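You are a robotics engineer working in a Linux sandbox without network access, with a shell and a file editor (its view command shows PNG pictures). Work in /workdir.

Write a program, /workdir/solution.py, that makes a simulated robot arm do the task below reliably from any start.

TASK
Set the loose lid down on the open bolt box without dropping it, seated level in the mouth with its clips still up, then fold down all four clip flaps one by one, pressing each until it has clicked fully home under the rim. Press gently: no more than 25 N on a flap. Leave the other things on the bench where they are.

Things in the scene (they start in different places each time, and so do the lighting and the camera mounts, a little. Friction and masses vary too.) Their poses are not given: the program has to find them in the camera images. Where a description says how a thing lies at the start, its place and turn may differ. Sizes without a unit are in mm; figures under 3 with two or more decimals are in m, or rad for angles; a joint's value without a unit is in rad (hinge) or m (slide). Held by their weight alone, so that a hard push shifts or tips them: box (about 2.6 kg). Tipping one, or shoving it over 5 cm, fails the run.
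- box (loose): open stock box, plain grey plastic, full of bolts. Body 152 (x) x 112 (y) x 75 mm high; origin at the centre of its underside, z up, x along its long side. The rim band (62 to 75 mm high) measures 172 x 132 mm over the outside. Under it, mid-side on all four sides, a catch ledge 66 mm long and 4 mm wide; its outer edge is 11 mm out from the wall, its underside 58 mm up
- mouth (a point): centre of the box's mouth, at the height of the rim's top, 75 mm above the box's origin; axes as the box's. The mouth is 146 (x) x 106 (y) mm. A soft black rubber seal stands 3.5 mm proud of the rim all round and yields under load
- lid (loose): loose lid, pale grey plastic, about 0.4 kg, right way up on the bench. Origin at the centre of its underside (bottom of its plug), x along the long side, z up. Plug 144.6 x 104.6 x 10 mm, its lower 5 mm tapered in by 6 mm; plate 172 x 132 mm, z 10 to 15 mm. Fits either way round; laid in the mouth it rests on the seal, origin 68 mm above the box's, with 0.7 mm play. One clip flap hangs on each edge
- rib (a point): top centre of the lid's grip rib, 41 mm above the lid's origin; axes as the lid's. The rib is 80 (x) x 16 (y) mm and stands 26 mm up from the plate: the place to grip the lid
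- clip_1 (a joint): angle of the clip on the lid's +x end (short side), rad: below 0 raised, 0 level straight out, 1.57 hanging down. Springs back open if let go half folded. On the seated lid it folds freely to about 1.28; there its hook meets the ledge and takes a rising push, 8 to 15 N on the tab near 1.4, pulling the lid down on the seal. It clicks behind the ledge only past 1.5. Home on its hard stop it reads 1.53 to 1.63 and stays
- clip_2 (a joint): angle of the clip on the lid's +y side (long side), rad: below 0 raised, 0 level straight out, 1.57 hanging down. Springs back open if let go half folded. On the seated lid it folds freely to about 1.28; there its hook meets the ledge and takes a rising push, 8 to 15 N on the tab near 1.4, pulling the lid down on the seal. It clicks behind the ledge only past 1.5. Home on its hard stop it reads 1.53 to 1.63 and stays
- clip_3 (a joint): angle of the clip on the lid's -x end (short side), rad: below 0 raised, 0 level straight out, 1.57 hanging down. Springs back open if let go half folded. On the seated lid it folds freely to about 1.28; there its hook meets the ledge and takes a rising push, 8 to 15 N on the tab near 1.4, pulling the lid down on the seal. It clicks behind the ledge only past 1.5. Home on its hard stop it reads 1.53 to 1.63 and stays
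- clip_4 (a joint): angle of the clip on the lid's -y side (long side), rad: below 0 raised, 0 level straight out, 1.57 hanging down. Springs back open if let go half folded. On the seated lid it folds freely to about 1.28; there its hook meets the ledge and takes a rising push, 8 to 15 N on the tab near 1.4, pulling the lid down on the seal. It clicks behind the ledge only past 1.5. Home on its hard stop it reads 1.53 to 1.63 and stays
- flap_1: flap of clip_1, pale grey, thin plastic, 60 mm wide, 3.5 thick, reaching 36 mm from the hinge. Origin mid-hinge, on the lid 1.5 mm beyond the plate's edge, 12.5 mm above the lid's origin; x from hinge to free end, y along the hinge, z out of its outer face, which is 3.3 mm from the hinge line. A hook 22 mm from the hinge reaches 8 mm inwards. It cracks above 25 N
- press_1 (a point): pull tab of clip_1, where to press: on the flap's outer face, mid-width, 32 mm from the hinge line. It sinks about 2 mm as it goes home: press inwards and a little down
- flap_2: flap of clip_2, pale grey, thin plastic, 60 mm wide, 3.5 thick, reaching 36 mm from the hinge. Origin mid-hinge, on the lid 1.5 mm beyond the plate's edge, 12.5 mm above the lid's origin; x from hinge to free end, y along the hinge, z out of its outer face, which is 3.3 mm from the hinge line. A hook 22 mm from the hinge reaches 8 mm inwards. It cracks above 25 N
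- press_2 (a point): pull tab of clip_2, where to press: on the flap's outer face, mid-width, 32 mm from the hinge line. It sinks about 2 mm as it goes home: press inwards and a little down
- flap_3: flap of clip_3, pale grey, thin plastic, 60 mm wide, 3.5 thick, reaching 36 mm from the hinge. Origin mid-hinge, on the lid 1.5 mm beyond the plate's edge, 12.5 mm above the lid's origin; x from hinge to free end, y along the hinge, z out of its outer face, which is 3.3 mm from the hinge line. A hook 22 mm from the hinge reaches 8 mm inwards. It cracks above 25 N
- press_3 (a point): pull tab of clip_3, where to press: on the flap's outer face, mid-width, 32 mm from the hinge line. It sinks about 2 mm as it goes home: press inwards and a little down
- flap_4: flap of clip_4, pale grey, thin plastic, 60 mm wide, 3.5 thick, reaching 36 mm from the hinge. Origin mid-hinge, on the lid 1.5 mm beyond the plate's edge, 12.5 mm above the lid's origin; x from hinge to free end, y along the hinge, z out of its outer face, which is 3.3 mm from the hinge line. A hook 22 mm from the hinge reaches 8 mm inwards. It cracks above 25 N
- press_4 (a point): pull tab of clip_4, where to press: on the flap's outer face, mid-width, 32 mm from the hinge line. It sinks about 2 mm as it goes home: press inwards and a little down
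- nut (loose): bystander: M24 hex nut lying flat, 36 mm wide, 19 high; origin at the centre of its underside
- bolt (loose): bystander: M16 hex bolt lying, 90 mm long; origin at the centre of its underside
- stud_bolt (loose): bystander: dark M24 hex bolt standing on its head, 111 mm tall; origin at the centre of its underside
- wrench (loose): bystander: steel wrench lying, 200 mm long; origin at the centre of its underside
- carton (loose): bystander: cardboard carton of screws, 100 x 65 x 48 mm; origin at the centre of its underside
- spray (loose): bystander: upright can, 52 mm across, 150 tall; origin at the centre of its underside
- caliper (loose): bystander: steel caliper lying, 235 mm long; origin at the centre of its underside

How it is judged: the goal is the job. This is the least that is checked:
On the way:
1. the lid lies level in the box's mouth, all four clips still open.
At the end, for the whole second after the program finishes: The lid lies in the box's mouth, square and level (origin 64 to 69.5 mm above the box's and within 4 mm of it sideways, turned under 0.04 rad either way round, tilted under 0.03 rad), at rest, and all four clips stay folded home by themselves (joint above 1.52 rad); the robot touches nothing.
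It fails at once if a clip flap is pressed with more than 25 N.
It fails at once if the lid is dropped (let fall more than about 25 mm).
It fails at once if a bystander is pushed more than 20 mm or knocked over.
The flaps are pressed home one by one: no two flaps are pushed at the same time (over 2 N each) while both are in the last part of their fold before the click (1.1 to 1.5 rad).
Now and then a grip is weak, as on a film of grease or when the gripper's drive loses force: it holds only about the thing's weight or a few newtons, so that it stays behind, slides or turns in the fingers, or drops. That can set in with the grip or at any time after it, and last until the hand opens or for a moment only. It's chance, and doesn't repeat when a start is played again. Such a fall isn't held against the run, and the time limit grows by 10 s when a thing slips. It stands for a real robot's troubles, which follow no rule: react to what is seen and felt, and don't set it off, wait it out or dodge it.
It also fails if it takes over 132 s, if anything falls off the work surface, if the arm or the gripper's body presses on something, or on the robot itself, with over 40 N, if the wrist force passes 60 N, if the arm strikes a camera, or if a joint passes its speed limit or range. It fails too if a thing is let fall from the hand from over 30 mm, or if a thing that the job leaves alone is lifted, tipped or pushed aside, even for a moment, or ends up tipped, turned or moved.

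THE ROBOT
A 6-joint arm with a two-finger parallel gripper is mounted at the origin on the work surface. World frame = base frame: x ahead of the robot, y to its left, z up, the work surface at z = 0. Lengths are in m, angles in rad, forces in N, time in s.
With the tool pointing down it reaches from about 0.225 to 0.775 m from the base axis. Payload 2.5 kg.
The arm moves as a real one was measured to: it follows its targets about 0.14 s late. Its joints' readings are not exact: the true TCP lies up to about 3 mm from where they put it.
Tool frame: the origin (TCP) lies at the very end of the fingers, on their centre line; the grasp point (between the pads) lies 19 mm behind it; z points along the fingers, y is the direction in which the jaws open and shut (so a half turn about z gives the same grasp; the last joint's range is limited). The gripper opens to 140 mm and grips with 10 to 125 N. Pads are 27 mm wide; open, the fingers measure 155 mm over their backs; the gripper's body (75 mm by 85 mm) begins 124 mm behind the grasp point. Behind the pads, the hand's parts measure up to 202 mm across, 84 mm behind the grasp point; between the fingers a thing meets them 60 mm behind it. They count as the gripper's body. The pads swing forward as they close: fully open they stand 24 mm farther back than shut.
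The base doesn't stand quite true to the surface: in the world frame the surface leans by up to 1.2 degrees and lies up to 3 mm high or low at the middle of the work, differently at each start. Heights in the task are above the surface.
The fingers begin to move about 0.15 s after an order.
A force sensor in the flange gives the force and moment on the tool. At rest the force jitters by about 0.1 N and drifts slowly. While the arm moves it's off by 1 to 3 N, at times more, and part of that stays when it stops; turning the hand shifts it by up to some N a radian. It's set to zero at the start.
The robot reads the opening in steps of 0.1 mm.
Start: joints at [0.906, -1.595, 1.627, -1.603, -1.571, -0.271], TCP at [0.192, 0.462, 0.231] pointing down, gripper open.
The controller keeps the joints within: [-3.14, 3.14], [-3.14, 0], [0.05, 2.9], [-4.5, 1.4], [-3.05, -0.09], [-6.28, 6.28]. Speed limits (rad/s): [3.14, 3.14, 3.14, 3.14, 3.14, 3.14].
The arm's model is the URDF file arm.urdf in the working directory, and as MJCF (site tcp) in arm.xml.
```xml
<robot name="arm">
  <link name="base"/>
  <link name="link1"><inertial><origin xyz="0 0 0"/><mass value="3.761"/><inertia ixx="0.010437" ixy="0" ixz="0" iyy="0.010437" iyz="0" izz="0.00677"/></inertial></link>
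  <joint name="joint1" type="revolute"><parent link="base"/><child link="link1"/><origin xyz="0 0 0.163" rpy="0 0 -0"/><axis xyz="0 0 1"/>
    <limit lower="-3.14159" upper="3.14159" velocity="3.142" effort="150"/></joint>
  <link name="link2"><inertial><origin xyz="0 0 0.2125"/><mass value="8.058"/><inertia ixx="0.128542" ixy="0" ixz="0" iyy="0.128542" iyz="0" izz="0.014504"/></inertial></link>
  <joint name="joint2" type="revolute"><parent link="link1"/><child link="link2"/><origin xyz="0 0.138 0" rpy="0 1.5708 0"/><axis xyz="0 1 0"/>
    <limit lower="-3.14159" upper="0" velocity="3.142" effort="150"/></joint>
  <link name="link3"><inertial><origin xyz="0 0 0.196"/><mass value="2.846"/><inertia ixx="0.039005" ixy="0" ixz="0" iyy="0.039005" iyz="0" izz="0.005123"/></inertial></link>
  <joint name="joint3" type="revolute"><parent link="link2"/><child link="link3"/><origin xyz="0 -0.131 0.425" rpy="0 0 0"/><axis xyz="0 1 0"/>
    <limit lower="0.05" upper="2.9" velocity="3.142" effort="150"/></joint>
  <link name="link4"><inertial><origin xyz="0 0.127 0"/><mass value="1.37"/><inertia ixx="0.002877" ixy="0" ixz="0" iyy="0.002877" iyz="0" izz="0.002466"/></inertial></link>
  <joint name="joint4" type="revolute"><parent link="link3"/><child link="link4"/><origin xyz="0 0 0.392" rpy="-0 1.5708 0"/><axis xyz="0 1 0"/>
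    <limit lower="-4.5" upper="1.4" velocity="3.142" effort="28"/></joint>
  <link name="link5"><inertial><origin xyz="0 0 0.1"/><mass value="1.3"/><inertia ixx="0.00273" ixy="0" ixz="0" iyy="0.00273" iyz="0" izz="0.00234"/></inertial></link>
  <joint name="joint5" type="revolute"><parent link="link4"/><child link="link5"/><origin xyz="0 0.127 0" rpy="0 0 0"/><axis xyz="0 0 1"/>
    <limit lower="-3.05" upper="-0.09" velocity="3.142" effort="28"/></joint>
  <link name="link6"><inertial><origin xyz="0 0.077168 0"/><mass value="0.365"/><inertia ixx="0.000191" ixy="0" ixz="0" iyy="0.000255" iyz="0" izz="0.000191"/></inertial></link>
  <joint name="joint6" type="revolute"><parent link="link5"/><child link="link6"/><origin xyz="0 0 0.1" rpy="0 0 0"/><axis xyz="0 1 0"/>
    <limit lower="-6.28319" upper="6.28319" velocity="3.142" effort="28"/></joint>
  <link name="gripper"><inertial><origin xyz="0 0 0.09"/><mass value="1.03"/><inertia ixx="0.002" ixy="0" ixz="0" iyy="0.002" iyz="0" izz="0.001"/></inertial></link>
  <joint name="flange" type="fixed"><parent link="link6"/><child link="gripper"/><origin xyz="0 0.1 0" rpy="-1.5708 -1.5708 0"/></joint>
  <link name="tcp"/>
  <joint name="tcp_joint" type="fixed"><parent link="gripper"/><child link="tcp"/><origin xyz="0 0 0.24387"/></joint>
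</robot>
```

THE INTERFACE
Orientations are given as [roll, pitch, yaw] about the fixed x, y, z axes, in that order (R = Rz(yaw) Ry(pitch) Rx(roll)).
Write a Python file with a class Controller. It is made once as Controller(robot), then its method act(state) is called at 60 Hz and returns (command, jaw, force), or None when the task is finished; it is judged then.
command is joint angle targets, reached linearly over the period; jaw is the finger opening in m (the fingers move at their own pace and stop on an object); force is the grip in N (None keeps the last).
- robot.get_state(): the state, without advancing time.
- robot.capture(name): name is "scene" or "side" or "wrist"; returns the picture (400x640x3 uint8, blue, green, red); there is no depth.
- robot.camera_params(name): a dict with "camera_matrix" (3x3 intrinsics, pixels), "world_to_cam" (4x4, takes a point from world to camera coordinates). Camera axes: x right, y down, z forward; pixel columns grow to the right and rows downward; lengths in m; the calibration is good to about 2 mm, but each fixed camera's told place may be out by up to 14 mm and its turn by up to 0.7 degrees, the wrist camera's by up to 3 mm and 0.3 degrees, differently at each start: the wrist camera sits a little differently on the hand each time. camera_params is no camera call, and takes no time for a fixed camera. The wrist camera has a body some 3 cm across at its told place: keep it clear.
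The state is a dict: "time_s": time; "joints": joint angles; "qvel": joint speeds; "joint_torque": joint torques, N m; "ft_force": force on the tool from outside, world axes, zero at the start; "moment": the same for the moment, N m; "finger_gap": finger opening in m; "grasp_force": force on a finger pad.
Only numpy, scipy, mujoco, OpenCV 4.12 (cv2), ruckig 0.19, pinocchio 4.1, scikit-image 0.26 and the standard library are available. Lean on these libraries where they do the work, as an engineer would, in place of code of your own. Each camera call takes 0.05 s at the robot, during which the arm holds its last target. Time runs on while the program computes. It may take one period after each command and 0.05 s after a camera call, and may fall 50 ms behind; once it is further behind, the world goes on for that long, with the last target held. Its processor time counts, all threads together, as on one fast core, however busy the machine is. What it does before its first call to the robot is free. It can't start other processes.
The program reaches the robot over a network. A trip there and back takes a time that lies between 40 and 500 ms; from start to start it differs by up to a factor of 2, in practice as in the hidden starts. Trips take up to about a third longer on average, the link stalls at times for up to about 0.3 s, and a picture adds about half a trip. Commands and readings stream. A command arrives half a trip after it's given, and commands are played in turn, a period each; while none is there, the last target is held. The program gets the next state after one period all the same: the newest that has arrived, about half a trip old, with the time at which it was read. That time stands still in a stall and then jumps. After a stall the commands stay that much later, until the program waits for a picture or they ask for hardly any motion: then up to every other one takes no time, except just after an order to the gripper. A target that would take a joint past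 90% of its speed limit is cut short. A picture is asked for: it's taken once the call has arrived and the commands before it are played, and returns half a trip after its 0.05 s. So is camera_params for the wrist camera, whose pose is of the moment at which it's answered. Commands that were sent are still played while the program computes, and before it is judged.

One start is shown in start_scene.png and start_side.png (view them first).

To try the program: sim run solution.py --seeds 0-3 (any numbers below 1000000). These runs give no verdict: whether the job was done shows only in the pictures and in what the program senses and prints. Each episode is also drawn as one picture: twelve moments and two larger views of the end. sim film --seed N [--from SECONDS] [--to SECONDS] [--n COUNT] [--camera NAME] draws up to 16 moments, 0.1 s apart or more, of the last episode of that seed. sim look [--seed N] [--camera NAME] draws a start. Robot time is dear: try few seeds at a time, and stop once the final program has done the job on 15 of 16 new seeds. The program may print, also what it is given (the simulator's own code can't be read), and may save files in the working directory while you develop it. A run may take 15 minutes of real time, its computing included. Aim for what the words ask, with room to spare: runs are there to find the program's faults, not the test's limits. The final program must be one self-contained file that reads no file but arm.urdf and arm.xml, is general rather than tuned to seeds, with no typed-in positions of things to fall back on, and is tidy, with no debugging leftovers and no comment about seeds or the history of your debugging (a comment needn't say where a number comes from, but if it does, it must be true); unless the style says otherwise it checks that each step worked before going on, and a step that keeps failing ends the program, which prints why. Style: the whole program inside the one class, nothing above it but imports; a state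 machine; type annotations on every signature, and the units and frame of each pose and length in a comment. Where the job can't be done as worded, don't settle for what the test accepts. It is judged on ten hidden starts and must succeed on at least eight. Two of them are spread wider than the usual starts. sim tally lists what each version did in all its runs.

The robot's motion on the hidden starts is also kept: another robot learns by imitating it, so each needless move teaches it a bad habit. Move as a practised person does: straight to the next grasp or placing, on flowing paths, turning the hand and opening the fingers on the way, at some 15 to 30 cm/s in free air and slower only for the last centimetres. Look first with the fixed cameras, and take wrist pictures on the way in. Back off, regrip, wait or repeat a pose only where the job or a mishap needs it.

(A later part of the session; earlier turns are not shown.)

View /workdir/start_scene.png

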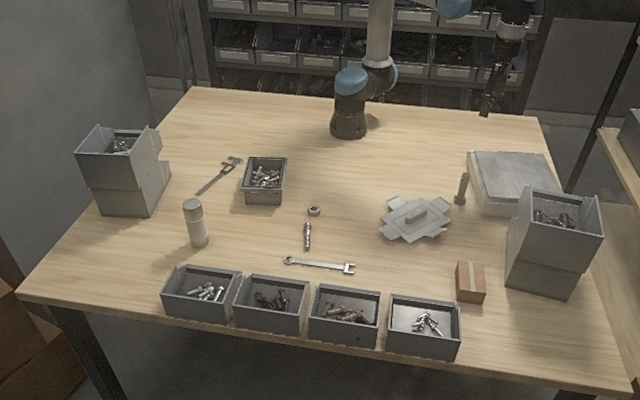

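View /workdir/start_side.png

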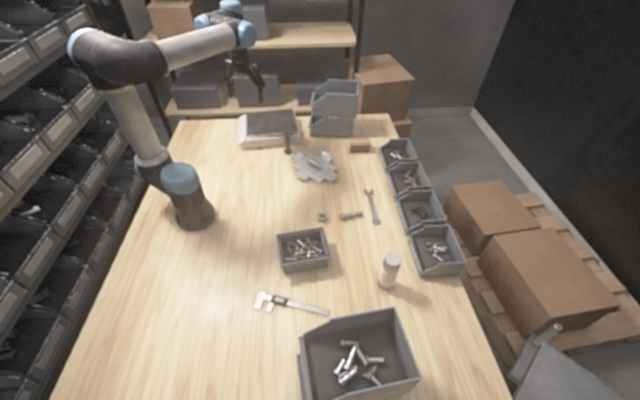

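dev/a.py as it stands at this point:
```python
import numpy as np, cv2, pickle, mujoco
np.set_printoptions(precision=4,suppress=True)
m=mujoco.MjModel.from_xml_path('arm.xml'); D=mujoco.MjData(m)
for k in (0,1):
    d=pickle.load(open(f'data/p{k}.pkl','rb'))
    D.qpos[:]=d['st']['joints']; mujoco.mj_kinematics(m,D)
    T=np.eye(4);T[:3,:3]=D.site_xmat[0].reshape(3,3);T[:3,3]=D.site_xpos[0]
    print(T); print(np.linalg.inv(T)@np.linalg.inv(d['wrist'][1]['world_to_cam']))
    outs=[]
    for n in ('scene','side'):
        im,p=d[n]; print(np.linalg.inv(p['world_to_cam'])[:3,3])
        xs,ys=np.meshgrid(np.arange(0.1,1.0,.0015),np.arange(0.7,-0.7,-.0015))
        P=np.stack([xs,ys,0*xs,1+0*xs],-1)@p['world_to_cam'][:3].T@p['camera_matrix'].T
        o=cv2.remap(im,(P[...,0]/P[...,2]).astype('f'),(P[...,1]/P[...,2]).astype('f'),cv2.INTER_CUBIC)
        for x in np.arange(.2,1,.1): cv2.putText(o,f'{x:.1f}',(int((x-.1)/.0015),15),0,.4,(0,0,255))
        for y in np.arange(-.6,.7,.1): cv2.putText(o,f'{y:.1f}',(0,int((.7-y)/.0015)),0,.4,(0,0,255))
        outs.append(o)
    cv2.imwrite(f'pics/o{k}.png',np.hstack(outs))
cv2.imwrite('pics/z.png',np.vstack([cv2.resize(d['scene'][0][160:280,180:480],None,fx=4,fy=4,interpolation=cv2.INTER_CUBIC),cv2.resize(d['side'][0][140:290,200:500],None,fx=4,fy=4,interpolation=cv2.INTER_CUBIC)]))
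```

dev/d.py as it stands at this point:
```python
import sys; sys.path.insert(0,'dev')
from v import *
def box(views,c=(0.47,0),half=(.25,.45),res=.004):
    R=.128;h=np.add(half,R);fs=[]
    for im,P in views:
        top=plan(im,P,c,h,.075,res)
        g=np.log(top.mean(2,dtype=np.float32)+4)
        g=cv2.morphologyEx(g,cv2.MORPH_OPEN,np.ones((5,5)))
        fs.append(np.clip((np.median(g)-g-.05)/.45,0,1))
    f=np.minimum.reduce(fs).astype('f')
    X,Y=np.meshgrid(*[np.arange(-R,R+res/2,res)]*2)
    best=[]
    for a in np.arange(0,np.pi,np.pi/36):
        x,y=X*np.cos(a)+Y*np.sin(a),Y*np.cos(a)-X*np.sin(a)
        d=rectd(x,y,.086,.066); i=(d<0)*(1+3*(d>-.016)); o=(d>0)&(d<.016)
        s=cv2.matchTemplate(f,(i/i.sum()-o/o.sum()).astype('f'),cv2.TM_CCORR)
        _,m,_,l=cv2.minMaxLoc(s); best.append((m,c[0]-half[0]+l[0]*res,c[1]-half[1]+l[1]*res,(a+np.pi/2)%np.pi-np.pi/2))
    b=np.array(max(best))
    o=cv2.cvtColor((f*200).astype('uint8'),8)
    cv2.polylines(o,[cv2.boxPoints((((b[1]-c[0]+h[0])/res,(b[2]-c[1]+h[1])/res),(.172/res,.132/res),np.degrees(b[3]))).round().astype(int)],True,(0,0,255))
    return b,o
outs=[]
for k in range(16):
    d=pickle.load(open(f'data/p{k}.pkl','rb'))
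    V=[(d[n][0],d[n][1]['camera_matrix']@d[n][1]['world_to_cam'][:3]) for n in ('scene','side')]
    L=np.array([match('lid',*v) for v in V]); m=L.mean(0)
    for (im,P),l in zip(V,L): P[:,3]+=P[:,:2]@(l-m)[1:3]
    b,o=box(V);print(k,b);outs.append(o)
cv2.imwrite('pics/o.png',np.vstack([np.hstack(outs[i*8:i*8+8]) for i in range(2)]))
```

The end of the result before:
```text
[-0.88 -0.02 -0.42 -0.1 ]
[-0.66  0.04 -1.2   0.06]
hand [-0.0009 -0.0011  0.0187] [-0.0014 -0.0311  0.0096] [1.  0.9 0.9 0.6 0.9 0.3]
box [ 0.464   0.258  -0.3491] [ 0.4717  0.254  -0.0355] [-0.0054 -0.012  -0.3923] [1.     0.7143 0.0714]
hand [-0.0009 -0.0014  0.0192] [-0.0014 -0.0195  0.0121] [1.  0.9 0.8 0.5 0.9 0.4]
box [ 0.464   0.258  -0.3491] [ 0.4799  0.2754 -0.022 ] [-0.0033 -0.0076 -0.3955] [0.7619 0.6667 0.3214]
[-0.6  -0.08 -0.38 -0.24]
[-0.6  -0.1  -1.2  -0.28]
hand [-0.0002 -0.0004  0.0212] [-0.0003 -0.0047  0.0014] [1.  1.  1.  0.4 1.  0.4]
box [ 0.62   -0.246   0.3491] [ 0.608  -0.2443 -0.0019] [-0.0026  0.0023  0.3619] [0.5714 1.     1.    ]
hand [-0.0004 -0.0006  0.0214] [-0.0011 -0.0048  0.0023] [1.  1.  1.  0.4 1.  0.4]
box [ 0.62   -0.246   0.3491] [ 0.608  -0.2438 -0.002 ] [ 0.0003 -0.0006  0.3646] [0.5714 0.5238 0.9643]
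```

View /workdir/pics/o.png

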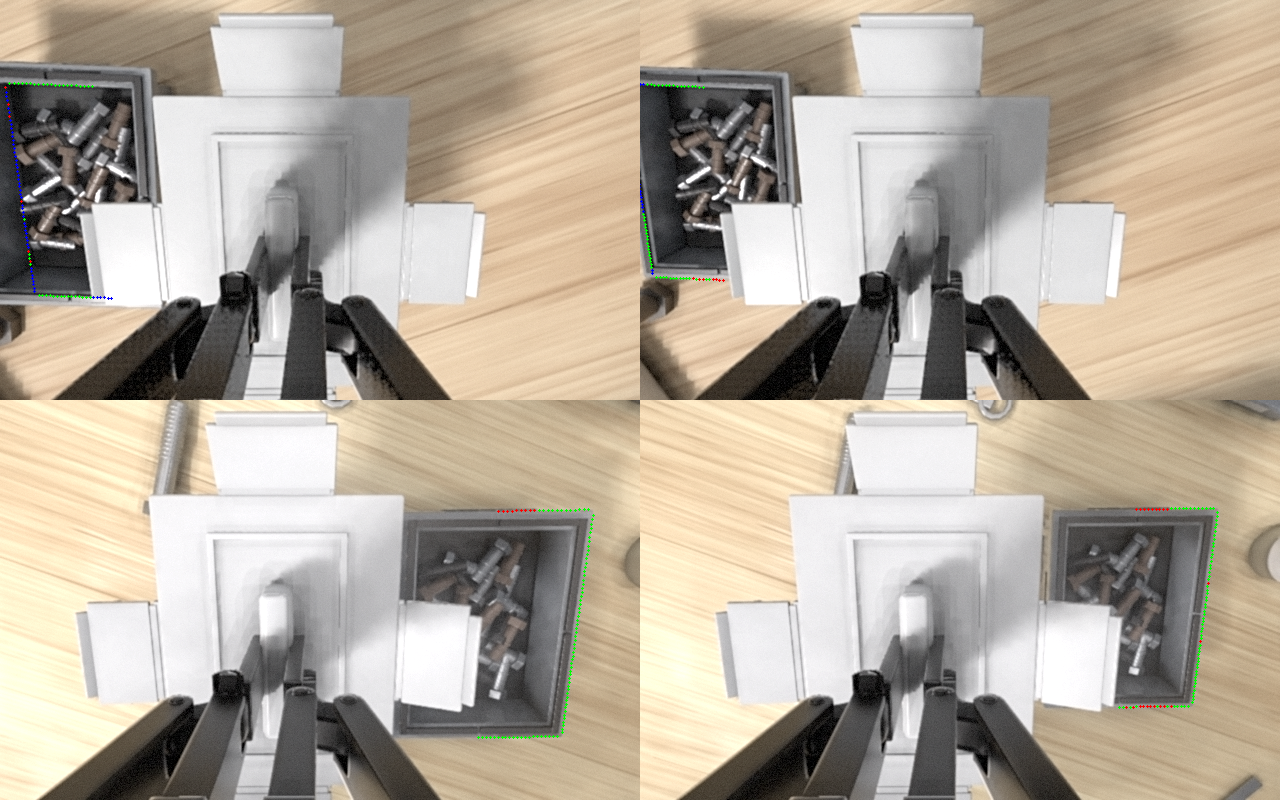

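```bash
cd /workdir; cat > solution.py <<'E'
from collections.abc import Generator, Iterator
from typing import Any

import cv2
import mujoco
import numpy as np
from scipy.ndimage import convolve1d, gaussian_filter1d
from scipy.optimize import differential_evolution
from scipy.spatial.transform import Rotation


class Controller:
    """Seats the loose lid on the bolt box and presses its four clips home.

    A state machine: each state_* method is a generator that yields once per
    control period and returns the name of the next state.

    Units are m, rad, N and s; picture coordinates are pixels (px).
    A pose is a 4x4 matrix, in the world frame unless its comment says otherwise.
    The lid and box frames are the task's. The hand frame is the tool frame turned
    half round its x: origin at the TCP, z up the fingers, jaws along y.
    A target is the hand's [x, y, z, roll, pitch, yaw] in the world frame.
    A camera is a 3x4 projection from metres in a named frame to pixels.
    An edge is [start, end, outward direction] in its object's frame.
    """

    Array = np.ndarray
    State = Generator[None, None, str]

    PERIOD = 1 / 60  # s
    UP = np.array([0.0, 0.0, 1.0, 0.0, 0.0, 0.0])  # a target's step along world z

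    # Lid, m, lid frame.
    PLATE = np.array([0.086, 0.066])  # half sizes; the box's rim band has the same
    PLATE_BOTTOM, PLATE_TOP = 0.010, 0.015
    HINGE_OUT, HINGE_Z = 0.0015, 0.0125  # beyond the plate's edge; above the origin
    FLAP_HALF_WIDTH = 0.030
    GRASP_Z = 0.021  # height of the TCP when holding the rib
    # Box, m, box frame.
    RIM_Z = 0.075
    SEAT_Z = 0.068  # height of the seated lid's origin
    # Hand, m, hand frame.
    PAD_HALF_WIDTH = 0.0127  # along x
    JAW_READY = 0.044  # opening round the rib
    GRIP = 25.0  # N
    # Searched part of the bench: centre and half sizes, m, world x and y.
    BENCH = np.array([0.48, 0.0]), np.array([0.26, 0.46])
    # Speeds, m/s and rad/s.
    FAST, NEAR, TURN = 0.27, 0.08, 1.6

    def __init__(self, robot: Any) -> None:
        cv2.setNumThreads(1)
        self.robot = robot
        self.model = mujoco.MjModel.from_xml_path("arm.xml")
        self.data = mujoco.MjData(self.model)
        self.state: dict[str, Any] = {}
        self.joints = np.zeros(6)  # commanded, rad
        self.target = np.zeros(6)  # commanded target
        self.jaw = 0.14  # commanded opening, m
        self.eye = np.zeros((3, 4))  # wrist camera, from the hand frame
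        self.lens = np.zeros(3)  # wrist camera's place, m, hand frame
        self.lid = np.eye(4)  # pose
        self.box = np.eye(4)  # pose
        self.held = np.eye(4)  # pose of the gripped lid, hand frame
        self.open_clips = [0, 1, 2, 3]  # quarter turns from the lid's +x side
        self.forces: list[Controller.Array] = []  # latest readings, N, world axes
        self.setbacks: dict[str, int] = {}
        self.machine = self.run()

    def act(self, state: dict[str, Any]) -> tuple[Array, float, float] | None:
        self.state = state
        self.forces = self.forces[-11:] + [np.asarray(state["ft_force"])]
        try:
            next(self.machine)
        except StopIteration:
            return None
        return self.joints.copy(), self.jaw, self.GRIP

    # ------------------------------------------------------------------ states

    def run(self) -> Iterator[None]:
        self.joints = np.array(self.state["joints"])
        self.target = self.aim(self.hand())
        name = "survey"
        while name != "end":
            name = yield from getattr(self, "state_" + name)()

    def retry(self, reason: str, name: str) -> str:
        """Go on with state `name`, or give up if this setback keeps coming."""
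        self.setbacks[reason] = self.setbacks.get(reason, 0) + 1
        if self.setbacks[reason] > 3:
            print("Giving up:", reason)
            return "end"
        print("Trying again:", reason)
        return name

    def state_survey(self) -> State:
        """Find lid and box with the fixed cameras; calibrate the wrist camera."""
        yield
        views = [self.fixed_view(name) for name in ("scene", "side")]
        scores, spots = zip(*(self.match([view], "lid") for view in views))
        centre = np.mean(spots, axis=0)[:2]  # m, world
        if min(scores) < 0.3 or np.linalg.norm(spots[0][:2] - spots[1][:2]) > 0.08:
            return self.retry("the fixed cameras do not find the lid", "survey")
        # The lid is a common landmark that takes out the cameras' disagreement.
        views = [(image, camera @ self.pose(*(spot[:2] - centre), 0))
                 for (image, camera), spot in zip(views, spots)]
        score, box = self.match(views, "box")
        if score < 0.3:
            return self.retry("the fixed cameras do not find the box", "survey")
        self.lid = self.pose(*centre, 0, yaw=spots[0][2])
        self.box = self.pose(*box[:2], 0, yaw=box[2])
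        if not self.calibrate():
            return self.retry("the wrist camera does not see the finger pads", "survey")
        return "approach"

    def state_approach(self) -> State:
        """Go above the lid and measure it with the wrist camera."""
        self.jaw = self.JAW_READY
        self.lid = self.facing(self.lid)
        yield from self.move((self.aim(self.lid @ self.pose(-0.015, 0, 0.14)), self.FAST))
        image, hand = yield from self.look()
        lid = self.find_lid(image, hand, self.lid, [0.04, 0.04, 0.006, 0.02, 0.02, 0.2])
        if lid is None:
            return self.retry("the lid is not where expected", "search")
        self.lid = lid
        return "grasp"

    def state_grasp(self) -> State:
        """Take the lid by its rib."""
        self.lid = self.facing(self.lid)
        above, grasp = (self.aim(self.lid @ self.pose(0, 0, self.GRASP_Z + rise)) for rise in (0.03, 0))
        yield from self.move((above, self.FAST), (grasp, self.NEAR))
        self.jaw = 0.0
        for _ in self.wait(2.0):
            yield
            if self.state["grasp_force"] > 0.5 * self.GRIP or self.state["finger_gap"] < 0.008:
                break
        if not self.holding():
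            return self.retry("the fingers missed the rib", "search")
        self.held = self.pose(0, 0, -self.GRASP_Z)
        return "carry"

    def state_carry(self) -> State:
        """Bring the lid to just short of the box, and measure both in one picture."""
        self.box = self.facing(self.box)
        side = 1.0 if (np.linalg.inv(self.box) @ self.hand())[1, 3] > 0 else -1.0
        short = self.aim(self.box @ self.pose(-0.015, side * 0.125 - self.lens[1], 0.16))
        lifted = self.target + self.UP * max(0.02, 0.12 - self.target[2])
        for _ in self.move((self.target + 0.01 * self.UP, self.NEAR), (lifted, self.FAST), (short, self.FAST)):
            yield
        image, hand = yield from self.look()
        held = self.find_held(image) if self.holding() else None
        if held is None:
            return self.retry("the lid slipped", "search")
        box = self.find_box(image, hand, -side)
        if box is None:
            return self.retry("the box is not where expected", "end")
        self.held, self.box = held, box
        return "seat"

    def state_seat(self) -> State:
        """Lower the lid into the mouth until it bears, and let go."""
        seat = self.aim(self.box @ self.pose(0, 0, self.SEAT_Z) @ np.linalg.inv(self.held))
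        yield from self.move((seat + 0.045 * self.UP, self.FAST), (seat + 0.013 * self.UP, self.NEAR))
        yield from self.wait(0.6)
        zero = self.force()
        for _ in self.move((seat - 0.003 * self.UP, 0.004)):
            yield
            if (self.force() - zero)[2] > 7:
                break
        yield from self.wait(0.6)
        self.lid = self.box @ self.pose(0, 0, self.SEAT_Z)
        self.jaw = self.JAW_READY
        yield from self.wait(0.4)
        return "inspect"

    def state_inspect(self) -> State:
        """Look down on the box: is the lid seated, and which clips are open?"""
        over = self.aim(self.facing(self.lid) @ self.pose(-0.015, 0, 0.10))
        yield from self.move((self.target + self.UP * (0.125 - self.target[2]), self.FAST), (over, self.FAST))
        image, hand = yield from self.look()
        lid = self.find_lid(image, hand, self.lid, [0.01, 0.01, 0.006, 0.02, 0.02, 0.05])
        if lid is None:
            return "end"
        self.lid = lid
        if not self.open_clips:
            return "end"
        self.open_clips = [0, 2, 1, 3]
        return "fold"

    def state_fold(self) -> State:
        self.jaw = 0.0
        clip = self.open_clips.pop(0)
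        hinge = self.hinge(clip)
        lean = 0.06
        def tip(out: float, up: float) -> Controller.Array:
            return self.aim(self.facing(hinge @ self.pose(out, 0, up, pitch=lean) @ self.pose(self.PAD_HALF_WIDTH, 0, 0)))
        legs = [(tip(0.019, 0.045), self.FAST), (tip(0.021, -0.018), 0.12), (tip(0.018, -0.027), 0.05)]
        if self.target[2] < 0.12:
            legs.insert(0, (self.target + self.UP * (0.125 - self.target[2]), self.FAST))
        yield from self.move(*legs)
        yield from self.wait(0.6)
        zero = self.force()
        for _ in self.move((tip(0.001, -0.034), 0.0025)):
            yield
            if (self.force() - zero) @ hinge[:3, 0] > 16:
                break
        yield from self.move((tip(0.018, -0.027), 0.05))
        return "fold" if self.open_clips else "inspect"

    def state_search(self) -> State:
        yield
        return "end"

    # ---------------------------------------------------------------- geometry

    @staticmethod
    def pose(x: float, y: float, z: float, roll: float = 0.0, pitch: float = 0.0, yaw: float = 0.0) -> Array:
        """Pose from a place (m) and angles (rad), in whichever frame they are given."""
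        pose = np.eye(4)
        pose[:3, :3] = Rotation.from_euler("xyz", [roll, pitch, yaw]).as_matrix()
        pose[:3, 3] = x, y, z
        return pose

    def aim(self, hand: Array) -> Array:
        """Target for a hand pose, its yaw unwrapped to lie near the present one."""
        target = np.r_[hand[:3, 3], Rotation.from_matrix(hand[:3, :3]).as_euler("xyz")]
        target[5] = np.unwrap([self.target[5], target[5]])[1]
        return target

    def facing(self, pose: Array) -> Array:
        """The pose, or it turned half round its z: whichever the hand turns less for."""
        if abs(self.aim(pose)[5] - self.target[5]) > np.pi / 2:
            return pose @ self.pose(0, 0, 0, yaw=np.pi)
        return pose

    def hinge(self, clip: int) -> Array:
        """Pose of a clip's mid-hinge: x straight out of the lid, z as the lid's."""
        out = self.PLATE[clip % 2] + self.HINGE_OUT  # m from the lid's centre
        return self.lid @ self.pose(0, 0, self.HINGE_Z, yaw=clip * np.pi / 2) @ self.pose(out, 0, 0)

    # ------------------------------------------------------------------ motion

    def kinematics(self, joints: Array) -> Array:
        """Hand pose at the given joint angles (rad)."""
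        self.data.qpos[:] = joints
        mujoco.mj_kinematics(self.model, self.data)
        hand = np.eye(4)
        hand[:3, :3] = self.data.site_xmat[0].reshape(3, 3) * [1, -1, -1]
        hand[:3, 3] = self.data.site_xpos[0]
        return hand

    def hand(self) -> Array:
        """Hand pose by the newest joint readings."""
        return self.kinematics(self.state["joints"])

    def force(self) -> Array:
        """Force on the tool, N, world axes, lightly smoothed and not tared."""
        return np.mean(self.forces[-3:], axis=0)

    def holding(self) -> bool:
        return 0.010 < self.state["finger_gap"] < 0.022  # m; the rib is 0.016 thick

    def command(self, target: Array) -> None:
        """Set the joint command for a target close to the last one."""
        goal = self.pose(*target)
        jacobian = np.zeros((6, 6))
        for _ in range(3):
            hand = self.kinematics(self.joints)
            mujoco.mj_comPos(self.model, self.data)
            mujoco.mj_jacSite(self.model, self.data, jacobian[:3], jacobian[3:], 0)
            turn = 0.5 * np.cross(hand[:3, :3].T, goal[:3, :3].T).sum(axis=0)
            error = np.r_[goal[:3, 3] - hand[:3, 3], turn]
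            self.joints = self.joints + np.linalg.solve(
                jacobian.T @ jacobian + 1e-4 * np.eye(6), jacobian.T @ error)
        self.target = target

    def move(self, *legs: tuple[Array, float], blend: float = 0.4) -> Iterator[None]:
        """Follow (target, speed in m/s) legs, blended into each other over `blend` s."""
        points = np.array([self.target] + [target for target, _ in legs])
        steps = np.diff(points, axis=0)
        spans = np.maximum(np.linalg.norm(steps[:, :3], axis=1) / [speed for _, speed in legs],
                           np.linalg.norm(steps[:, 3:], axis=1) / self.TURN)
        times = np.r_[0, np.cumsum(spans + 1e-6)]
        ticks = np.arange(-blend / 2, times[-1] + blend / 2 + self.PERIOD, self.PERIOD)
        path = np.column_stack([np.interp(ticks, times, column) for column in points.T])
        window = np.hanning(int(blend / self.PERIOD) | 1)
        for target in convolve1d(path, window / window.sum(), axis=0, mode="nearest"):
            self.command(target)
            yield

    def wait(self, seconds: float) -> Iterator[None]:
        for _ in range(round(seconds / self.PERIOD)):
            yield

    # ---------------------------------------------------------------- pictures

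    def fixed_view(self, name: str) -> tuple[Array, Array]:
        """A fixed camera's picture, and the camera from the world frame."""
        params = self.robot.camera_params(name)
        return self.robot.capture(name), params["camera_matrix"] @ params["world_to_cam"][:3]

    def look(self) -> Generator[None, None, tuple[Array, Array]]:
        """A wrist picture once the arm has caught up, and the hand pose it was taken at."""
        yield from self.wait(0.15)
        image = self.robot.capture("wrist")
        self.state = self.robot.get_state()
        return image, self.hand()

    @staticmethod
    def project(camera: Array, points: Array) -> Array:
        """Pixels of points (m) given in the camera's frame of reference."""
        rays = points @ camera[:, :3].T + camera[:, 3]
        return rays[..., :2] / rays[..., 2:]

    @staticmethod
    def warmth(image: Array) -> Array:
        """Log of red over blue: high on wood, lit or shaded, and near 0 on grey."""
        return np.log((image[..., 2] + np.float32(4)) / (image[..., 0] + np.float32(4)))

    @staticmethod
    def brightness(image: Array) -> Array:
        return np.log(cv2.cvtColor(image, cv2.COLOR_BGR2GRAY) + np.float32(4))

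    def paleness(self, image: Array) -> Array:
        """0 to 1: how much each pixel looks like the lid's pale grey plastic."""
        smooth = cv2.blur(image, (3, 3))
        warmth, light = self.warmth(smooth), self.brightness(smooth)
        wood = float(np.percentile(warmth[::4, ::4], 70))
        wood_light = float(np.median(light[::4, ::4][warmth[::4, ::4] > 0.7 * wood]))
        return np.clip(2 - 2.5 * warmth / wood, 0, 1) * np.clip((light - wood_light + 0.6) / 0.3, 0, 1)

    def darkness(self, image: Array) -> Array:
        """0 to 1: how much darker than the bench each pixel is, glints left out."""
        light = cv2.morphologyEx(self.brightness(image), cv2.MORPH_OPEN, np.ones((5, 5)))
        return np.clip((np.median(light) - light - 0.05) / 0.45, 0, 1)

    def finger_mask(self) -> Array:
        """1 where the wrist picture shows the hand itself."""
        mask = np.zeros((400, 640), np.uint8)
        pad = self.state["finger_gap"] / 2  # m, hand y
        # Cross sections of one finger: half width in x, span in y, height; m, hand frame.
        pieces = [[(0.015, pad - 0.002, pad + 0.010, 0.0), (0.016, pad - 0.002, pad + 0.014, 0.07)],
                  [(0.020, pad - 0.003, pad + 0.045, 0.07), (0.022, 0.003, 0.072, 0.15)]]
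        for sign in (1, -1):
            for piece in pieces:
                corners = np.array([(x, sign * y, z) for half, *span, z in piece
                                    for x in (half, -half) for y in span])
                cv2.fillConvexPoly(mask, cv2.convexHull(self.project(self.eye, corners).astype(np.int32)), 1)
        return mask

    # -------------------------------------------------------------- perception

    def outline(self, x: Array, y: Array, kind: str) -> Array:
        """Distance (m, negative inside) from points in an object's frame to its plan."""
        flap = self.FLAP_HALF_WIDTH
        halves = {"box": [self.PLATE - 0.004], "plate": [self.PLATE],
                  "lid": [self.PLATE, (self.PLATE[0] + 0.03, flap), (flap, self.PLATE[1] + 0.03)]}[kind]
        return np.min([np.maximum(abs(x) - a, abs(y) - b) for a, b in halves], axis=0)

    def match(self, views: list[tuple[Array, Array]], kind: str) -> tuple[float, Array]:
        """Score (0 to 1) and world [x, y, yaw] of the lid or box on the bench.

        The views are rectified to the object's top, where they agree on its outline.
        """
        cell, margin = 0.004, 0.144  # m: grid step, template half size
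        centre, half = self.BENCH
        corner = centre - half - margin  # m, world
        height, feature = (self.PLATE_TOP, self.paleness) if kind == "lid" else (self.RIM_Z, self.darkness)
        plane = np.array([[cell, 0, corner[0]], [0, cell, corner[1]], [0, 0, height], [0, 0, 1]])
        size = np.round(2 * (half + margin) / cell).astype(int) + 1
        plan = np.min([feature(cv2.warpPerspective(image, camera @ plane, size, borderMode=cv2.BORDER_REPLICATE,
                                                   flags=cv2.INTER_LINEAR | cv2.WARP_INVERSE_MAP))
                       for image, camera in views], axis=0).astype(np.float32)
        x, y = np.meshgrid(*[np.arange(-margin, margin + cell / 2, cell)] * 2)
        best, spot = -1.0, np.zeros(3)
        for yaw in np.arange(0, np.pi, np.pi / 36):
            depth = self.outline(x * np.cos(yaw) + y * np.sin(yaw), y * np.cos(yaw) - x * np.sin(yaw), kind)
            inside, ring = (depth < 0) * (1 + 3 * (depth > -0.016)), (depth > 0) & (depth < 0.016)
            template = (inside / inside.sum() - ring / ring.sum()).astype(np.float32)
            _, score, _, place = cv2.minMaxLoc(cv2.matchTemplate(plan, template, cv2.TM_CCORR))
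            if score > best:
                best, spot = score, np.r_[centre - half + cell * np.array(place), yaw]
        return best, spot

    def align(self, feature: Array, camera: Array, guess: Array, points: Array, weights: Array,
              bounds: list[float]) -> Array:
        """Pose near `guess` at which the weighted model points gather most of `feature`.

        Points are in m in the object's frame; `bounds` limit the shift (m) and turn
        (rad) along and about that frame's axes.
        """
        feature = feature.astype(np.float32)
        camera = camera @ guess
        points = np.c_[points, np.ones(len(points))].T.astype(np.float32)

        def cost(offsets: Controller.Array) -> Controller.Array:
            turns = Rotation.from_euler("xyz", offsets[3:].T).as_matrix()
            cameras = camera[:, :3] @ np.concatenate([turns, offsets[:3].T[..., None]], axis=2)
            cameras[..., 3] += camera[:, 3]
            u, v, w = (cameras.astype(np.float32) @ points).transpose(1, 0, 2)
            return -cv2.remap(feature, u / w, v / w, cv2.INTER_LINEAR) @ weights

        result = differential_evolution(cost, [(-b, b) for b in bounds], strategy="randtobest1bin",
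                                        popsize=25, maxiter=40, recombination=0.9, tol=0.01, seed=0,
                                        polish=False, vectorized=True, updating="deferred")
        return guess @ self.pose(*result.x)

    @staticmethod
    def sample(edges: Array) -> tuple[Array, Array]:
        """Points (m, the edges' frame) 3 mm apart on the edges, and each one's edge number."""
        counts = np.maximum(2, np.linalg.norm(edges[:, 1] - edges[:, 0], axis=1) // 0.003).astype(int)
        points = np.concatenate([np.linspace(edge[0], edge[1], n) for edge, n in zip(edges, counts)])
        return points, np.repeat(np.arange(len(edges)), counts)

    def fit(self, image: Array, cue: Array, hidden: Array, camera: Array, guess: Array, edges: Array,
            spread: list[float], reach: int) -> tuple[Array, Array]:
        """Refine a pose until the model edges lie on the picture's.

        `cue` is an image that rises outwards across the edges, `hidden` masks what is
        in the way, `spread` is the guess's uncertainty (m, rad, object frame) and
        `reach` the first search distance in px. Returns the pose, in the camera's frame
        of reference, and for each edge the share of it that was matched.
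        """
        points, owner = self.sample(edges)
        start, end, outward = edges[owner].transpose(1, 0, 2)
        layers = np.dstack([image.astype(np.float32), cue.astype(np.float32)])
        stiffness = np.diag(1 / np.square(spread))
        offset = np.zeros(6)

        def pixels(shift: Controller.Array, where: Controller.Array = points) -> Controller.Array:
            return self.project(camera @ guess @ self.pose(*shift), where)

        for span in (reach, max(4, reach // 2), 3):
            at = pixels(offset)
            along = pixels(offset, points + 1e-3 * (end - start)) - at
            along /= np.linalg.norm(along, axis=1, keepdims=True)
            normal = along[:, ::-1] * [1, -1]
            normal *= np.sign(((pixels(offset, points + 1e-4 * outward) - at) * normal).sum(axis=1, keepdims=True))
            steps = np.arange(-span - 3, span + 3.1, 0.5)
            grid = at[:, None] + steps[:, None] * normal[:, None]
            profile = np.mean([cv2.remap(layers, (grid + k * along[:, None]).astype(np.float32), None,
                                         cv2.INTER_LINEAR, borderMode=cv2.BORDER_REPLICATE)
                               for k in range(-2, 3)], axis=0)
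            slope = 2 * gaussian_filter1d(profile, 1.6, axis=1, order=1)
            # The cue picks the edge; the colour gradient places it to a fraction of a pixel.
            rise = np.where(abs(steps) <= span, slope[..., 3], -1)
            sharp = np.linalg.norm(slope[..., :3], axis=2)
            peak = np.where(abs(steps - steps[rise.argmax(axis=1), None]) <= 1, sharp, 0).argmax(axis=1)
            a, b, c = (sharp[np.arange(len(at)), peak + k] for k in (-1, 0, 1))
            across = steps[peak] + np.clip(0.25 * (c - a) / np.maximum(2 * b - a - c, 1e-6), -0.5, 0.5)
            found = at + across[:, None] * normal
            clear = cv2.remap(hidden, found[None].astype(np.float32), None, cv2.INTER_NEAREST, borderValue=1)[0] == 0
            seen = clear & (rise.max(axis=1) > 0.02)
            for scale in np.geomspace(span, max(0.5, span / 6), 4):
                at = pixels(offset)
                miss = ((found - at) * normal).sum(axis=1)
                jacobian = np.column_stack([((pixels(offset + 1e-5 * axis) - at) * normal).sum(axis=1) / 1e-5
                                            for axis in np.eye(6)])
                weighted = jacobian.T * seen / (1 + (miss / scale) ** 2) ** 2
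                offset = offset + np.linalg.solve(weighted @ jacobian + stiffness,
                                                  weighted @ miss - stiffness @ offset)
        matched = seen & (abs(miss) < 1)
        return guess @ self.pose(*offset), np.bincount(owner, matched) / np.bincount(owner)

    def calibrate(self) -> bool:
        """Correct the wrist camera's told mount by the fully open pads in its picture."""
        image, params = self.robot.capture("wrist"), self.robot.camera_params("wrist")
        mount = params["world_to_cam"] @ self.hand()  # hand frame to camera frame
        x, inner, outer, z = self.PAD_HALF_WIDTH, 0.070, 0.0772, 0.024  # pad's tip, m, hand frame
        pad = np.array([[(x - 0.002, inner, z), (0.002 - x, inner, z), (0, -1, 0)],
                        [(-x, inner, z + 0.003), (-x, inner, z + 0.040), (-1, 0, 0)],
                        [(x, inner + 0.001, z), (x, outer - 0.001, z), (1, 0, 0)],
                        [(x - 0.0006, outer, z + 0.003), (x - 0.0006, outer, z + 0.035), (0, 1, 0)]])
        shift, matched = self.fit(image, self.brightness(image), np.zeros(image.shape[:2], np.uint8),
                                  params["camera_matrix"] @ mount[:3], np.eye(4),
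                                  np.concatenate([pad, pad * [1, -1, 1]]), [0.003] * 3 + [0.004] * 3, 14)
        self.eye = params["camera_matrix"] @ (mount @ shift)[:3]
        self.lens = np.linalg.inv(mount @ shift)[:3, 3]
        return bool(matched.mean() > 0.6)

    def plate_edges(self, viewer: Array) -> Array:
        """The plate's outline beside each flap, two edges a clip, as seen from `viewer` (m, lid frame)."""
        edges = []
        for clip, out in enumerate(np.array([(1, 0, 0), (0, 1, 0), (-1, 0, 0), (0, -1, 0)])):
            half, length = self.PLATE[clip % 2], self.PLATE[1 - clip % 2]
            middle = half * out + [0, 0, self.PLATE_BOTTOM if viewer @ out > half else self.PLATE_TOP]
            for side in (np.cross(out, [0, 0, 1]), np.cross([0, 0, 1], out)):
                edges.append((middle + (self.FLAP_HALF_WIDTH + 0.004) * side, middle + (length - 0.002) * side, out))
        return np.array(edges)

    def fit_lid(self, image: Array, lid: Array, spread: list[float], reach: int) -> tuple[Array, Array]:
        """Refine the lid's pose (hand frame) in a wrist picture; see fit."""
        viewer = (np.linalg.inv(lid) @ np.r_[self.lens, 1])[:3]
        return self.fit(image, self.warmth(image) - 0.25 * self.brightness(image), self.finger_mask(),
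                        self.eye, lid, self.plate_edges(viewer), spread, reach)

    def find_lid(self, image: Array, hand: Array, guess: Array, bounds: list[float]) -> Array | None:
        """Pose of the free lid within `bounds` (see align) of `guess`, or None."""
        feature = np.where(self.finger_mask(), 0, self.paleness(image) - 0.5)
        x, y = (axis.ravel() for axis in np.mgrid[-0.126:0.127:0.012, -0.102:0.103:0.012])
        inside, beyond = self.outline(x, y, "plate") < 0, self.outline(x, y, "lid")
        ring = (beyond > 0) & (beyond < 0.024) & (abs(x) > self.FLAP_HALF_WIDTH) & (abs(y) > self.FLAP_HALF_WIDTH)
        used = inside | ring
        points = np.column_stack([x, y, np.full(len(x), self.PLATE_TOP)])[used]
        lid = self.align(cv2.GaussianBlur(feature, (0, 0), 4), self.eye, np.linalg.inv(hand) @ guess,
                         points, np.where(inside, 1.0, -1.0)[used], bounds)
        lid, matched = self.fit_lid(image, lid, [0.02] * 3 + [0.03, 0.03, 0.2], 12)
        return hand @ lid if matched.sum() > 3.5 else None

    def find_held(self, image: Array) -> Array | None:
        """Pose of the gripped lid in the hand frame, or None."""
        lid, matched = self.fit_lid(image, self.held, [0.01, 0.003, 0.01, 0.005, 0.01, 0.01], 14)
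        return lid if matched.sum() > 2.8 else None

    def find_box(self, image: Array, hand: Array, far: float) -> Array | None:
        """Pose of the box from the half of its rim on side `far` (+1 or -1 along its y), or None."""
        (a, b), z = self.PLATE, self.RIM_Z
        edges = np.array([[(a, far * (b - 0.002), z), (a, far * 0.034, z), (1, 0, 0)],
                          [(-a, far * (b - 0.002), z), (-a, 0, z), (-1, 0, 0)],
                          [(0.002 - a, far * b, z), (a - 0.002, far * b, z), (0, far, 0)]])
        camera = self.eye @ np.linalg.inv(hand)
        cue = self.warmth(image) + 0.15 * self.brightness(image)
        points, owner = self.sample(edges)
        band = np.concatenate([points[::2] + k * edges[owner[::2], 2] for k in (0.003, 0.009, -0.003, -0.009)])
        weights = np.repeat([1.0, -1.0], len(band) // 2)
        feature = cv2.GaussianBlur(cue - np.median(cue), (0, 0), 3)
        box = self.align(feature, camera, self.box, band, weights, [0.03, 0.03, 0.004, 0.01, 0.01, 0.2])
        box, matched = self.fit(image, cue, self.finger_mask(), camera, box, edges,
                                [0.02, 0.02, 0.01, 0.012, 0.012, 0.2], 8)
        return box if matched.min() > 0.4 else None
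E
cat > dev/tail.py <<'E'

import pickle, time, os
B=Controller
class Controller(B):
    def __init__(s,robot):
        np.set_printoptions(precision=4,suppress=True,linewidth=170)
        s.log={'tr':[],'im':[],'ev':[]}; s.name=''
        for n in dir(B):
            if n.startswith('state_'): setattr(s,n,s.wrap(n))
        B.__init__(s,robot)
    def wrap(s,n):
        def g():
            s.name=n[6:]; s.log['ev'].append((s.name,len(s.log['tr']),s.lid.copy(),s.box.copy(),s.held.copy(),list(s.open_clips)))
            r=yield from getattr(B,n)(s)
            return r
        return g
    def vec(s,T): return None if T is None else np.r_[T[:3,3],Rotation.from_matrix(T[:3,:3]).as_euler('xyz')]
    def act(s,st):
        try: r=B.act(s,st)
        except Exception:
            s.dump(); raise
        s.log['tr'].append((st,s.target.copy(),s.jaw))
        if r is None: s.dump()
        return r
    def dump(s):
        s.log['eye']=s.eye;s.log['lens']=s.lens
        k=f"{int(time.time())%100000}_{int(abs(s.box[0,3])*1000)}"
        print('log',k,' '.join(f"{e[0]}@{s.log['tr'][min(e[1],len(s.log['tr'])-1)][0]['time_s']:.1f}" for e in s.log['ev']))
        pickle.dump(s.log,open(f'/workdir/data/r_{k}.pkl','wb'))
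    def look(s):
        im,h=yield from B.look(s)
        s.log['im'].append((s.name,im,h,s.state,s.lid.copy(),s.box.copy(),s.held.copy()))
        return im,h
    def fit(s,*a):
        T,m=B.fit(s,*a); s.m=m; return T,m
    def find_lid(s,*a):
        r=B.find_lid(s,*a); print(s.name,'lid',s.vec(r),'vs guess',None if r is None else s.vec(np.linalg.inv(a[2])@r),round(s.m.sum(),1)); return r
    def find_held(s,*a):
        r=B.find_held(s,*a); print('held',s.vec(r),round(s.m.sum(),1)); return r
    def find_box(s,*a):
        r=B.find_box(s,*a); print('box',s.vec(r),'vs guess',None if r is None else s.vec(np.linalg.inv(s.box)@r),s.m.round(1)); return r
E
cat > dev/run.sh <<'E'
cd /workdir; cat solution.py dev/tail.py $2 > dev/logged.py; sim run dev/logged.py --seeds $1
E
cat > dev/t1.py <<'E'
import sys,pickle,glob,time; sys.path.insert(0,'.')
exec(open('solution.py').read()+open('dev/tail.py').read())
c=Controller(None);rows=[]
for f,l in zip(sorted(glob.glob('data/x1_*')),[(.512,-.0537,0,.693),(.4664,.2664,0,1.268)]):
    L=pickle.load(open(f,'rb'));F=np.diag([1,-1,-1,1.]);c.eye=L['eye']@F;c.lens=np.array([.081,-.0157,.223]);r=[]
    for i in (0,1,3,4):
        tag,im,P,T,st,tg=L['im'][i];c.state=st;c.target[5]=tg[3];t=time.time()
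        if i<2: c.find_lid(im,T@F,c.facing(c.pose(*L['lid'][1:3],0,yaw=L['lid'][3])),[0.04, 0.04, 0.006, 0.02, 0.02, 0.2])
        else:
            c.held=c.pose(0,0,-.021);c.find_held(im);c.box=c.facing(c.pose(*L['box'][1:3],0,yaw=L['box'][3]))
            c.find_box(im,T@F,-np.sign((np.linalg.inv(c.box)@T)[1,3]))
        print(round(time.time()-t,3))
        o=cv2.convertScaleAbs(im,alpha=1.5);o[...,2]|=c.finger_mask()*128;r.append(o)
    rows.append(np.hstack(r[1:3]))
cv2.imwrite('pics/o.png',np.vstack(rows))
E
python dev/t1.py
```

View /workdir/pics/o.png

```text
 lid [ 0.5147 -0.0532 -0.0005  0.0159  0.0061 -2.4556] vs guess [-0.0163  0.0127 -0.0005  0.0159  0.0061 -0.0121] 4.3
0.051
 lid [ 0.512  -0.0537 -0.0005  0.0118 -0.012   0.6931] vs guess [ 0.014  -0.0113 -0.0005  0.0118 -0.012  -0.005 ] 5.7
0.031
held [-0.0004  0.0009 -0.0208  0.     -0.0001 -0.0071] 3.7
box None vs guess None [0.6 0.2 0.1]
0.044
held [-0.0005  0.001  -0.0208  0.     -0.0022 -0.0075] 3.8
box None vs guess None [0.8 0.2 0.2]
0.042
 lid [ 0.4674  0.2688 -0.0022 -0.0063 -0.0033 -1.8802] vs guess [-0.0087 -0.0091 -0.0022 -0.0063 -0.0033 -0.0476] 5.1
0.037
 lid [ 0.4664  0.2664 -0.002   0.0054  0.0002  1.2682] vs guess [ 0.0061  0.0095 -0.002   0.0054  0.0002 -0.0408] 4.6
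0.034
held [-0.0002  0.0003 -0.0214 -0.      0.0013  0.0003] 3.9
box [ 0.6082 -0.2445 -0.002  -0.0082  0.0003  0.3632] vs guess [-0.0106  0.0055 -0.002  -0.0082  0.0003  0.0142] [1. 1. 1.]
0.041
held [-0.0004  0.0004 -0.0217 -0.      0.0007  0.0008] 3.9
box [ 0.6082 -0.2437 -0.0016 -0.0072 -0.007   0.369 ] vs guess [-0.0103  0.0062 -0.0016 -0.0072 -0.007   0.0199] [1.  0.9 0.9]
0.043
```

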